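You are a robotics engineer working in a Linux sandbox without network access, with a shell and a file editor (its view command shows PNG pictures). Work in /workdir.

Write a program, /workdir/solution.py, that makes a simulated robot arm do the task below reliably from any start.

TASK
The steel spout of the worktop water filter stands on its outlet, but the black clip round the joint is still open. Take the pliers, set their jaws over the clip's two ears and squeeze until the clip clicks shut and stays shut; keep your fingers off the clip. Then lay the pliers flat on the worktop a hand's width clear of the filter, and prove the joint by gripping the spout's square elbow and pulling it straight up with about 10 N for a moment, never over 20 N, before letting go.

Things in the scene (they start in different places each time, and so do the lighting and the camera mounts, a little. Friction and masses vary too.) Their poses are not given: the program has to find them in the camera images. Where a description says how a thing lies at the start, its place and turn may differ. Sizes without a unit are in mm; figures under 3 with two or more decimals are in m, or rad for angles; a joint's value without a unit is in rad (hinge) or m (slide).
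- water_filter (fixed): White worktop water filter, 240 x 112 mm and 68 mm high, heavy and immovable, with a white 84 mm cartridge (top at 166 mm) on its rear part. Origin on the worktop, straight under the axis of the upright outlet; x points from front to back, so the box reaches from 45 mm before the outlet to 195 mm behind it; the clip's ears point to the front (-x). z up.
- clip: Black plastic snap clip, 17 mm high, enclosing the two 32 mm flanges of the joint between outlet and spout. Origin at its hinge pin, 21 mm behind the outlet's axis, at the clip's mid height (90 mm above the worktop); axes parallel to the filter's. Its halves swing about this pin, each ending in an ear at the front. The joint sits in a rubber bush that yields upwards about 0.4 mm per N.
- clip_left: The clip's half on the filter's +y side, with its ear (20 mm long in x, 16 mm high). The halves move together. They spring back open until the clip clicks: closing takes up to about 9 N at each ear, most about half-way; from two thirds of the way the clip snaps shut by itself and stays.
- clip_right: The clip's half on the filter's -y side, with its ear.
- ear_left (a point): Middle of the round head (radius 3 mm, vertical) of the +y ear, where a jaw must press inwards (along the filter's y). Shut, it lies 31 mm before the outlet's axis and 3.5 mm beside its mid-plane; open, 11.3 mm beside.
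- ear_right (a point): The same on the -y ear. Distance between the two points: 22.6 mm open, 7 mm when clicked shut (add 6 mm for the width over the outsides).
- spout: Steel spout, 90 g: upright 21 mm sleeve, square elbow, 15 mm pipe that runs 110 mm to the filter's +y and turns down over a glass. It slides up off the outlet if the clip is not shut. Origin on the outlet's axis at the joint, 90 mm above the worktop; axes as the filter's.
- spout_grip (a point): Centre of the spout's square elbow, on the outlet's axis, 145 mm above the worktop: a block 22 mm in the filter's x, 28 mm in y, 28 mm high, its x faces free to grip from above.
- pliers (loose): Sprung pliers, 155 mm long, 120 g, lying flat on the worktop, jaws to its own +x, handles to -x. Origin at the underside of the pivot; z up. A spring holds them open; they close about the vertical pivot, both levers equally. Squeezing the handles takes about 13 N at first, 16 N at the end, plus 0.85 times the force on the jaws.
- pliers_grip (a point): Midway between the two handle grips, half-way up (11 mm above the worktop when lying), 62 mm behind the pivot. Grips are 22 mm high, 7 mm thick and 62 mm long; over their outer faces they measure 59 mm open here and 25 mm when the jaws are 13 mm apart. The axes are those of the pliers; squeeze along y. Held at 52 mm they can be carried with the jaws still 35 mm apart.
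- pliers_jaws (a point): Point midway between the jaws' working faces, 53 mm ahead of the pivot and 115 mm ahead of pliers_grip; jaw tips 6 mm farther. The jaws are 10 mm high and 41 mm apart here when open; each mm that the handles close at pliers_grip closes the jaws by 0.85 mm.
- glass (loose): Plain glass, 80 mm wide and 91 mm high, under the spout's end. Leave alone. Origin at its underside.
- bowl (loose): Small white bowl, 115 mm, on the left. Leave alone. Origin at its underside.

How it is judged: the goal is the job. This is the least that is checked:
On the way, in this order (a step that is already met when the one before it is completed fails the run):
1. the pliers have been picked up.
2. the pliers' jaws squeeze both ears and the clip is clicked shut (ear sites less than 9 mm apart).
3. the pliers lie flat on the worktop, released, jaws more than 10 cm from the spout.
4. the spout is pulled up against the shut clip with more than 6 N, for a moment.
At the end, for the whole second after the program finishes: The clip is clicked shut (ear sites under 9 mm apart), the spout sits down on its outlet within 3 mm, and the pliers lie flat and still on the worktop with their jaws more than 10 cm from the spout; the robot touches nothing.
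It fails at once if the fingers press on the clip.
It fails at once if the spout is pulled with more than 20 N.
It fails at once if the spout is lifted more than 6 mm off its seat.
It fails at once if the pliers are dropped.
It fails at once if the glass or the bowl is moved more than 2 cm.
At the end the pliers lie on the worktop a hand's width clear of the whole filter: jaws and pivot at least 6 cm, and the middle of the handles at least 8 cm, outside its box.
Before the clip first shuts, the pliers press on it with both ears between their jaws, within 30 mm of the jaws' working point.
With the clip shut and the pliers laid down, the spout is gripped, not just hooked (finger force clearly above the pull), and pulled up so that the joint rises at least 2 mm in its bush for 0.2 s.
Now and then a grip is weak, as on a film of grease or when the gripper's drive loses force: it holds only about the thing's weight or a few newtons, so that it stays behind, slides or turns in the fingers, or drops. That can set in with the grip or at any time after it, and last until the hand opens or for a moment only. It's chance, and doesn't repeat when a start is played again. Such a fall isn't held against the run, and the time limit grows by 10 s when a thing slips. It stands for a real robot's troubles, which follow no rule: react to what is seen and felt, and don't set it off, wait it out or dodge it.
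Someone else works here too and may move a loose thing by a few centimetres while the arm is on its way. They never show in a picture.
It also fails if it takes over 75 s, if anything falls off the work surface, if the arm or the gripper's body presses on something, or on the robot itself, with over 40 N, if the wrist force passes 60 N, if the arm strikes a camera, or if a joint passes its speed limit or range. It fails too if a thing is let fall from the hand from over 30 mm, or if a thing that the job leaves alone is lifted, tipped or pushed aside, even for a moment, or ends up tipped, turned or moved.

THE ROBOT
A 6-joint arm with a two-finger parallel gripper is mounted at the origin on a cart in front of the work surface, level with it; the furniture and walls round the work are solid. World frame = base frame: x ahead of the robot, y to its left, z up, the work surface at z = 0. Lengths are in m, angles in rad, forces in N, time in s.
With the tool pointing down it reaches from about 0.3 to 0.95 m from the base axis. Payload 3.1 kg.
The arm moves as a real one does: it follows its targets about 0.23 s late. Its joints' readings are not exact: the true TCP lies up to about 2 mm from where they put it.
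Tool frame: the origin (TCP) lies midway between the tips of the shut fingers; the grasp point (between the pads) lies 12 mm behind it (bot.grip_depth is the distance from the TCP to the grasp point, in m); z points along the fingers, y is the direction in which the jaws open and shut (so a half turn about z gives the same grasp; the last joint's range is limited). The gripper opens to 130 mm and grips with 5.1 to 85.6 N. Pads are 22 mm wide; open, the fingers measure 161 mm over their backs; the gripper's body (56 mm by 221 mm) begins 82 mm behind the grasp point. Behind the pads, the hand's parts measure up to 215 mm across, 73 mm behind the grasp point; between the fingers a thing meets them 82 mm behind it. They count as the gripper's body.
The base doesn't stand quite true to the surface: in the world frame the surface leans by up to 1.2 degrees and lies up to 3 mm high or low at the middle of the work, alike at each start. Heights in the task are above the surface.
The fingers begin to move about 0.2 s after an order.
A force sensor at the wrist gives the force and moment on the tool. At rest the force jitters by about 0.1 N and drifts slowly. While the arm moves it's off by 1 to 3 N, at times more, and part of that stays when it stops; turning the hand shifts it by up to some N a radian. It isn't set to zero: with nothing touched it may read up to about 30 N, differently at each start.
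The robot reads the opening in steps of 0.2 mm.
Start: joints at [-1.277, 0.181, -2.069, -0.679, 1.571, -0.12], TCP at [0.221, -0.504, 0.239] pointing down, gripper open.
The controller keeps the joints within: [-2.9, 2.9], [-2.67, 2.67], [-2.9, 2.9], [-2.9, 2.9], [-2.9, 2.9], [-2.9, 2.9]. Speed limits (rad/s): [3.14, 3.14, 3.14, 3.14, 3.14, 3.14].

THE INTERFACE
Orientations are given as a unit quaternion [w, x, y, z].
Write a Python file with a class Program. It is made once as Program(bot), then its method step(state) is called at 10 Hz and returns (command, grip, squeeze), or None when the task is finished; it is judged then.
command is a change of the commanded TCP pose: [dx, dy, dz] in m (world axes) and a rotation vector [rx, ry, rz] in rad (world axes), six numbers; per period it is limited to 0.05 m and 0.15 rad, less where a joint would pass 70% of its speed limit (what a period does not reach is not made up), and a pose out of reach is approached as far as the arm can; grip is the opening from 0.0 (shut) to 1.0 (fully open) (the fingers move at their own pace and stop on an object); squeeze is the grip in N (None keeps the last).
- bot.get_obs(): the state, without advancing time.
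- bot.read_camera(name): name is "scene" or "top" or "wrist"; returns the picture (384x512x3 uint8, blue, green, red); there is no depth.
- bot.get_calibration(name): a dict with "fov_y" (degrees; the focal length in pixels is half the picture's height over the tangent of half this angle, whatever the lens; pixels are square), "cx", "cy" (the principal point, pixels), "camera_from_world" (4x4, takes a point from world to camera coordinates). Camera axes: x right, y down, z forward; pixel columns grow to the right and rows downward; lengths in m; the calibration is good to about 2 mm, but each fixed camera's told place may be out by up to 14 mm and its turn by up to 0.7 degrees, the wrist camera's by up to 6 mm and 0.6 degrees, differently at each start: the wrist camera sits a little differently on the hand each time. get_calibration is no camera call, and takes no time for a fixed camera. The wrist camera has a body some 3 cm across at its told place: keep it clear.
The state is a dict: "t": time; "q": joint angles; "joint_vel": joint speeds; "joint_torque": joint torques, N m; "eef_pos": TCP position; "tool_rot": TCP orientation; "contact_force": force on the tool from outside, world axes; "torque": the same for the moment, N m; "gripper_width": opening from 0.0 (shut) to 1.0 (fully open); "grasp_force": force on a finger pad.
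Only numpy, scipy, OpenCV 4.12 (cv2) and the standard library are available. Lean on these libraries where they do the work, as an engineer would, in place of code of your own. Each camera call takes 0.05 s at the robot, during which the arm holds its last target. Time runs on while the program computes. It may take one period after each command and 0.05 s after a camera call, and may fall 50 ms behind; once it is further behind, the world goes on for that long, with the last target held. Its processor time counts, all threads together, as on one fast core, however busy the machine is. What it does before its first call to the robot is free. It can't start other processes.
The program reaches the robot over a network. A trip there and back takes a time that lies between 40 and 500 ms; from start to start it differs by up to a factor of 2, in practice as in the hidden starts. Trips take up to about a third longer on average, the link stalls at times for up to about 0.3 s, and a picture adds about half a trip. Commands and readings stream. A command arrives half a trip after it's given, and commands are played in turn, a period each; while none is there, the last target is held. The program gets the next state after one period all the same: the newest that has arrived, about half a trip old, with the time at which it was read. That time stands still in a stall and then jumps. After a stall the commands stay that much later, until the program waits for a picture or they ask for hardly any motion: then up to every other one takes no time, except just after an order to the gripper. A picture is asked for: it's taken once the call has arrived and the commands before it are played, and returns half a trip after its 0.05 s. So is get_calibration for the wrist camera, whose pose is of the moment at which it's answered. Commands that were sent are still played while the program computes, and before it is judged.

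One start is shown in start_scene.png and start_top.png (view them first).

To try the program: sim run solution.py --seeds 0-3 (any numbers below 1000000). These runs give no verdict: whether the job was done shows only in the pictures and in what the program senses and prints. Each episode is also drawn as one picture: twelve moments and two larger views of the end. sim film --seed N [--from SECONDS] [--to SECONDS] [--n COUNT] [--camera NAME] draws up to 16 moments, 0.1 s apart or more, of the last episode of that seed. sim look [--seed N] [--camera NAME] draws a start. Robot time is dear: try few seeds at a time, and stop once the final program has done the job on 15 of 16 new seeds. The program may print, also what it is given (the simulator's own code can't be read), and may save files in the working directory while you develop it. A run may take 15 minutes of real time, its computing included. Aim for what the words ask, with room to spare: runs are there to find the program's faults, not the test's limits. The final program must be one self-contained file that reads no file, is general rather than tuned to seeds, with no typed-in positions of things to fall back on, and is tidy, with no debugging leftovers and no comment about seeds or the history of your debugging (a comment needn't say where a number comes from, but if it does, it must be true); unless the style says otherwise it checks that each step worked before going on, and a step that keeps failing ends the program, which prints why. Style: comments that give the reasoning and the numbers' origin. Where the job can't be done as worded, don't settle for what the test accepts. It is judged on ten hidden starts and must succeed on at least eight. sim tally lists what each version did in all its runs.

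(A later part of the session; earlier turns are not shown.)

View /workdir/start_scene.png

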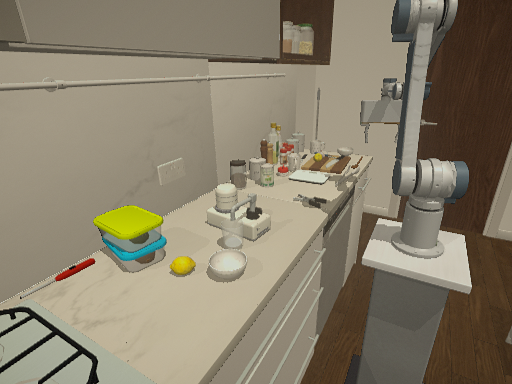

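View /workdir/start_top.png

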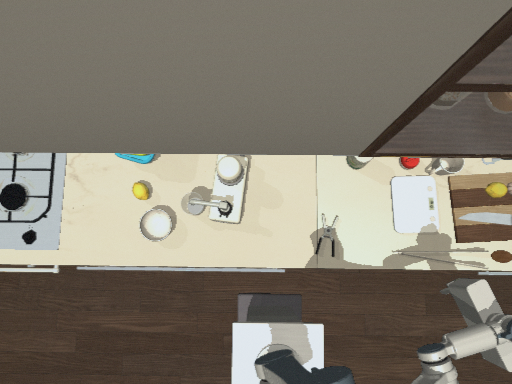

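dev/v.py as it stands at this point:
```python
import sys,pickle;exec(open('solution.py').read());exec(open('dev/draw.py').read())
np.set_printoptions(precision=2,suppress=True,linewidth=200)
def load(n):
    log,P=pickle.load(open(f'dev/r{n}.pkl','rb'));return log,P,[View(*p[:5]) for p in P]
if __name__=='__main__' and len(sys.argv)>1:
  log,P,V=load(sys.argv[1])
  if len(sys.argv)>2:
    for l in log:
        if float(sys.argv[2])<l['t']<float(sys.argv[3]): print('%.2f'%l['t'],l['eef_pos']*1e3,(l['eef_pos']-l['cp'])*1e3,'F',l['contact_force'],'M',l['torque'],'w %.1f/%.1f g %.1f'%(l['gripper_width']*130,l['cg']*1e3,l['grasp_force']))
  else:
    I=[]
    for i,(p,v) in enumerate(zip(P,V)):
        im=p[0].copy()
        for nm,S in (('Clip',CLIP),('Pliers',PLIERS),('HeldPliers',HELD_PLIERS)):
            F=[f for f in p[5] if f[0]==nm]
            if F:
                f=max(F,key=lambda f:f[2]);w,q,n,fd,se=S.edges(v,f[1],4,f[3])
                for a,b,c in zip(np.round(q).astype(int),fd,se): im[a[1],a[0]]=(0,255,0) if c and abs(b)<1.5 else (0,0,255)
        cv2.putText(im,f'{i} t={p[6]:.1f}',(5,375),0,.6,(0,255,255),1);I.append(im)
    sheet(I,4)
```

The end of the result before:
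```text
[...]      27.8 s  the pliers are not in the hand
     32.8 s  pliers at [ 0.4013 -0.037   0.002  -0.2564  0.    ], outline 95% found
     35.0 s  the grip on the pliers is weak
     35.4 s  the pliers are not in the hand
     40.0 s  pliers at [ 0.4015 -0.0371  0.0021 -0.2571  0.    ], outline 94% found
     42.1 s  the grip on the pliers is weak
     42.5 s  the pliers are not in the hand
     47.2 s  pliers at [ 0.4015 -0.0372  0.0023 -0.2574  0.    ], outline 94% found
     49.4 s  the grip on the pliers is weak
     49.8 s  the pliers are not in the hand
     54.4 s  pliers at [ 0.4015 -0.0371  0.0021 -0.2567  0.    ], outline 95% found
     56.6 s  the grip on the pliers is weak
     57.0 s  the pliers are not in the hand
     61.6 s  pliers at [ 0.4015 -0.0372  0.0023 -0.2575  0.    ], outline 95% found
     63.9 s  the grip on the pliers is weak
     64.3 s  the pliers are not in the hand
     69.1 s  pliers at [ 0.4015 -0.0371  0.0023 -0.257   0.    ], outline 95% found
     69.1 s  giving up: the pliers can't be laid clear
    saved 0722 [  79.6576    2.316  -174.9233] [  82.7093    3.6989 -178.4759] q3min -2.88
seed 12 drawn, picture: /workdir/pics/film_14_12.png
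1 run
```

```bash
cd /workdir; python3 dev/v.py 4787 15 23.5 | awk 'NR%2' | cut -c1-150; echo; python3 dev/v.py 0076 35.8 45 | awk 'NR%3==0'| cut -c1-150; python3 dev/v.py 4787; cp pics/m.png pics/m2.png; python3 dev/v.py 0076
```

View /workdir/pics/m.png

View /workdir/pics/m2.png

```text
15.08 [496.34 -70.94  94.36] [  1.87 -31.63  -0.48] F [ 1.07 -5.34 -2.86] M [-0.41 -0.05  0.06] w 53.3/52.9 g 13.6
15.28 [495.75 -47.68  94.9 ] [  0.77 -11.29   0.05] F [ 1.03 -5.1  -1.88] M [-0.34 -0.12  0.09] w 57.5/52.9 g 0.8
15.48 [495.08 -38.86  94.84] [ 0.1  -2.48 -0.  ] F [ 0.55 -5.9  -1.26] M [-0.41 -0.07  0.09] w 53.8/52.9 g 0.0
15.68 [495.17 -36.85  94.99] [ 0.19 -0.47  0.15] F [ 0.88 -6.32 -1.06] M [-0.41 -0.08  0.09] w 53.0/52.9 g 0.0
15.88 [494.92 -36.54  94.83] [ 1.86 -2.05 -0.01] F [ 0.72 -6.09 -1.53] M [-0.42 -0.05  0.09] w 53.0/52.9 g 0.6
16.40 [494.7  -36.44  94.85] [ 12.83 -13.07   0.01] F [ 1.2  -6.62 -1.36] M [-0.45 -0.13  0.09] w 53.0/52.9 g 0.6
16.59 [489.82 -32.19  94.87] [ 14.87 -15.7    0.03] F [ 1.41 -6.03 -1.51] M [-0.41 -0.11  0.07] w 53.0/52.9 g 0.0
16.80 [480.52 -21.02  94.84] [ 5.57 -4.52  6.86] F [ 0.07 -5.96 -0.62] M [-0.4  -0.06  0.09] w 53.0/52.9 g 0.0
16.99 [476.69 -17.19  94.32] [ 1.75 -0.69 24.74] F [ 1.26 -5.86  0.09] M [-0.4  -0.09  0.07] w 53.0/52.9 g 0.0
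17.20 [475.72 -16.59  83.69] [ 0.78 -0.09 38.21] F [ 1.21 -6.17 -0.92] M [-0.39 -0.08  0.08] w 53.0/52.9 g 0.0
17.40 [475.6  -16.49  64.23] [ 0.66  0.01 40.91] F [ 0.55 -5.81 -0.24] M [-0.41 -0.07  0.08] w 53.0/52.9 g 0.0
17.60 [475.54 -16.48  41.32] [ 0.6   0.01 31.16] F [ 0.64 -6.28 -0.83] M [-0.4  -0.07  0.09] w 53.0/52.9 g 0.0
17.80 [475.27 -16.44  21.82] [ 0.33  0.05 13.42] F [ 0.76 -5.9  -1.35] M [-0.4  -0.08  0.1 ] w 53.0/52.9 g 0.0
18.00 [475.05 -16.5   11.6 ] [ 0.1  -0.01  3.19] F [ 1.12 -6.17 -1.33] M [-0.41 -0.09  0.08] w 53.0/52.9 g 0.0
18.19 [475.11 -16.52   9.19] [ 0.16 -0.03  1.79] F [ 0.63 -5.96 -0.45] M [-0.37 -0.06  0.09] w 53.0/52.9 g 0.1
18.40 [475.04 -16.46   8.27] [0.1  0.04 1.87] F [ 0.71 -6.06 -0.6 ] M [-0.38 -0.07  0.09] w 53.0/52.9 g 0.0
18.60 [474.99 -16.45   7.24] [0.04 0.05 1.84] F [ 1.07 -5.94 -0.67] M [-0.38 -0.07  0.09] w 53.0/52.9 g 0.0
18.80 [474.95 -16.45   6.2 ] [0.01 0.05 1.8 ] F [ 0.81 -6.1  -0.71] M [-0.4  -0.08  0.09] w 53.0/52.9 g 0.0
19.00 [474.95 -16.46   5.2 ] [0.01 0.04 1.79] F [ 0.84 -5.98 -0.65] M [-0.38 -0.07  0.09] w 53.0/52.9 g 0.1
19.20 [474.96 -16.44   4.21] [0.01 0.06 1.81] F [ 0.71 -5.8  -0.46] M [-0.36 -0.06  0.09] w 53.0/52.9 g 0.1
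19.40 [474.97 -16.44   3.22] [0.03 0.06 1.82] F [ 0.9  -5.83 -0.4 ] M [-0.35 -0.08  0.08] w 53.0/52.9 g 0.1
19.60 [474.96 -16.44   2.21] [0.01 0.06 1.81] F [ 1.16 -5.87 -0.42] M [-0.35 -0.09  0.08] w 53.0/52.9 g 0.1
19.79 [474.96 -16.42   1.25] [0.01 0.07 1.85] F [ 1.2  -5.69  0.04] M [-0.31 -0.09  0.07] w 53.0/52.9 g 0.4
19.99 [475.05 -16.42   1.12] [ 0.01  0.   -0.04] F [-6.86 -6.5  15.28] M [0.11 1.63 0.34] w 53.0/62.0 g 8.0
20.20 [475.06 -16.43   1.12] [ 0.02 -0.   -0.04] F [-7.36 -6.36 16.16] M [0.15 1.7  0.34] w 53.0/62.0 g 8.4
20.39 [474.42 -20.56   1.43] [-0.62 -4.13  0.27] F [-12.07 -12.67  20.69] M [-0.8   2.69  0.56] w 61.5/80.0 g 11.2
20.60 [474.4  -23.46   1.93] [-0.64 -7.04  0.77] F [ -8.29 -29.23  15.02] M [-3.52  1.23  0.14] w 70.0/80.0 g 6.3
20.80 [475.03 -19.83   1.62] [-0.01 -3.4   0.46] F [ 0.95 -8.43  5.6 ] M [-0.6  -0.11  0.1 ] w 79.8/80.0 g 3.2
21.00 [474.98 -19.89   1.59] [ -0.02  -3.44 -11.05] F [ 0.68 -7.78  5.86] M [-0.37 -0.06  0.09] w 79.9/80.0 g 3.3
21.19 [473.55 -18.94   2.64] [ -1.4   -2.45 -28.59] F [ 1.21 -6.62 -1.17] M [-0.42 -0.09  0.1 ] w 79.9/80.0 g 0.0
21.40 [474.24 -15.28  17.26] [ -0.7    1.22 -17.14] F [ 1.52 -5.66 -0.62] M [-0.41 -0.09  0.08] w 79.9/80.0 g 0.0
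21.60 [475.03 -15.44  30.3 ] [ 0.09  1.06 -4.11] F [ 0.73 -6.28 -0.08] M [-0.41 -0.08  0.08] w 79.9/80.0 g 0.0
21.80 [474.85 -15.67  33.58] [-0.09  0.82 -0.82] F [ 1.12 -5.89 -0.92] M [-0.41 -0.09  0.09] w 79.9/80.0 g 0.0
21.99 [474.85 -15.81  34.14] [-0.09  0.69 -0.27] F [ 0.89 -6.04 -1.03] M [-0.41 -0.08  0.07] w 79.9/80.0 g 0.0
22.39 [474.92 -16.43  34.37] [ 0.68 12.09 -0.04] F [ 1.06 -5.9  -1.05] M [-0.4  -0.09  0.08] w 79.9/80.0 g 0.0
22.59 [474.83 -19.92  34.47] [ 1.64 28.75 -0.2 ] F [ 0.75 -5.73 -0.93] M [-0.35 -0.07  0.08] w 79.9/80.0 g 0.0
22.79 [474.05 -34.72  34.61] [ 1.03 17.4   0.92] F [ 1.18 -5.8  -0.86] M [-0.38 -0.08  0.09] w 79.9/80.0 g 0.0
22.99 [473.1  -49.67  34.8 ] [0.08 2.45 8.42] F [ 1.1  -5.76 -1.21] M [-0.4  -0.11  0.09] w 79.9/80.0 g 0.0
23.19 [473.38 -52.68  32.5 ] [ 0.36 -0.56 16.45] F [ 0.69 -5.87 -0.64] M [-0.41 -0.08  0.1 ] w 79.9/80.0 g 0.0
23.39 [474.7  -51.86  24.61] [ 1.69  0.26 15.86] F [ 1.18 -6.29 -0.18] M [-0.41 -0.08  0.12] w 79.9/80.0 g 0.0

36.14 [ 451.88 -179.94   93.59] [0.03 0.04 1.39] F [ 0.77 -4.41 -0.54] M [-0.09 -0.02 -0.04] w 53.3/52.9 g 14.3
36.44 [ 451.62 -179.83   92.23] [-0.23  0.16  6.99] F [ 0.46 -4.22 -0.67] M [-0.07  0.01 -0.05] w 53.3/52.9 g 14.3
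36.74 [ 452.62 -180.39   87.37] [ 0.77 -0.4  14.04] F [ 0.86 -4.55 -0.29] M [-0.1  -0.02 -0.05] w 53.3/52.9 g 14.3
37.04 [ 452.06 -180.1    76.38] [ 0.21 -0.11 18.24] F [ 1.15 -4.59 -0.17] M [-0.09 -0.02 -0.06] w 53.3/52.9 g 14.3
37.34 [ 451.97 -180.04   61.96] [ 0.11 -0.06 20.17] F [ 1.27 -4.01  0.09] M [-0.09 -0.02 -0.06] w 53.3/52.9 g 14.3
37.63 [ 451.94 -180.05   46.36] [ 0.09 -0.06 19.75] F [ 0.39 -4.09 -0.23] M [-0.09 -0.01 -0.06] w 53.3/52.9 g 14.3
37.94 [ 451.93 -180.03   30.43] [ 0.08 -0.04 15.74] F [ 0.73 -4.58 -0.22] M [-0.08 -0.01 -0.05] w 53.3/52.9 g 14.3
38.24 [ 452.65 -180.23   18.3 ] [ 0.8  -0.24 10.57] F [ 3.42 -2.68  4.62] M [ 0.26 -0.4  -0.07] w 53.3/52.9 g 14.8
38.54 [ 452.91 -180.45   10.29] [ 1.06 -0.46  3.92] F [ 4.1  -4.55  3.75] M [-0.16 -0.54 -0.05] w 53.3/52.9 g 14.2
38.83 [ 452.12 -180.05    6.88] [ 0.27 -0.07  1.02] F [ 4.05 -4.66  4.07] M [-0.13 -0.51 -0.06] w 53.3/52.9 g 14.2
39.14 [ 451.85 -179.99    6.12] [-0.   -0.01  1.76] F [ 4.05 -4.55  4.03] M [-0.13 -0.5  -0.07] w 53.3/52.9 g 14.2
39.43 [ 452.09 -180.07    5.34] [ 0.05 -0.03 -0.12] F [ 1.04 -2.67 12.5 ] M [ 0.37  0.17 -0.1 ] w 53.3/62.0 g 14.2
39.74 [ 452.01 -180.34    5.21] [-0.03 -0.29 -0.25] F [ 3.3  -6.04  4.85] M [-0.25 -0.28 -0.05] w 57.5/80.0 g 0.2
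40.04 [ 450.64 -179.44    4.06] [-1.4  0.6 -1.4] F [ 0.85 -4.44  0.97] M [-0.09 -0.03 -0.06] w 66.8/80.0 g 0.0
40.34 [ 451.2  -179.65    4.94] [-0.82  0.39 -3.08] F [ 1.11 -4.69  0.82] M [-0.09 -0.03 -0.05] w 79.9/80.0 g 0.0
40.64 [ 451.7  -179.91    7.32] [ -0.17   0.08 -22.48] F [ 0.52 -4.5   0.23] M [-0.09 -0.03 -0.04] w 79.9/80.0 g 0.0
40.94 [ 452.14 -180.14   24.44] [ 0.29 -0.15 -7.92] F [ 1.23 -4.51  0.5 ] M [-0.09 -0.03 -0.05] w 79.9/80.0 g 0.0
41.24 [ 451.84 -179.98   31.69] [-0.01  0.01 -0.67] F [ 1.14 -4.71  0.86] M [-0.1  -0.03 -0.05] w 79.9/80.0 g 0.0
41.77 [ 451.87 -179.99   32.42] [3.52 0.51 0.4 ] F [ 0.9  -4.51  0.5 ] M [-0.09 -0.02 -0.05] w 79.9/80.0 g 0.0
42.07 [ 449.77 -180.6    32.97] [ 1.42 -0.1  13.42] F [ 0.76 -4.55  0.7 ] M [-0.1  -0.01 -0.05] w 79.9/80.0 g 0.0
42.37 [ 448.78 -180.62   23.36] [ 0.43 -0.12 16.28] F [ 0.8  -4.78  0.8 ] M [-0.09 -0.02 -0.06] w 79.9/80.0 g 0.0
42.67 [ 448.34 -180.46   10.09] [-0.01  0.04  4.04] F [ 1.24 -4.23  0.19] M [-0.1  -0.03 -0.05] w 79.9/80.0 g 0.0
42.97 [ 448.41 -180.49    6.44] [0.06 0.01 1.4 ] F [ 0.96 -4.68  0.46] M [-0.09 -0.03 -0.05] w 79.9/80.0 g 0.0
43.27 [ 448.39 -180.48    5.42] [0.04 0.02 1.88] F [ 0.9  -4.46  0.67] M [-0.09 -0.02 -0.05] w 79.9/80.0 g 0.0
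43.36 [ 448.4  -180.48    4.99] [0.05 0.02 1.94] F [ 0.63 -4.3   0.69] M [-0.1  -0.02 -0.04] w 79.9/64.0 g 0.0
43.87 [ 448.37 -180.46    3.36] [0.02 0.04 0.31] F [ 0.69 -4.43  0.5 ] M [-0.09 -0.02 -0.05] w 79.9/52.9 g 0.0
44.17 [ 448.37 -180.48    3.09] [0.02 0.02 0.04] F [ 0.76 -4.33  0.48] M [-0.09 -0.02 -0.05] w 64.2/52.9 g 0.0
44.47 [ 448.33 -180.59    3.09] [-0.02 -0.09  0.04] F [ 0.65 -4.34  1.2 ] M [-0.08  0.02 -0.03] w 54.1/52.9 g 13.9
44.77 [ 448.31 -180.62    3.08] [ -0.04  -0.12 -12.47] F [ 0.74 -4.35  1.1 ] M [-0.09  0.01 -0.04] w 53.3/52.9 g 13.9
```

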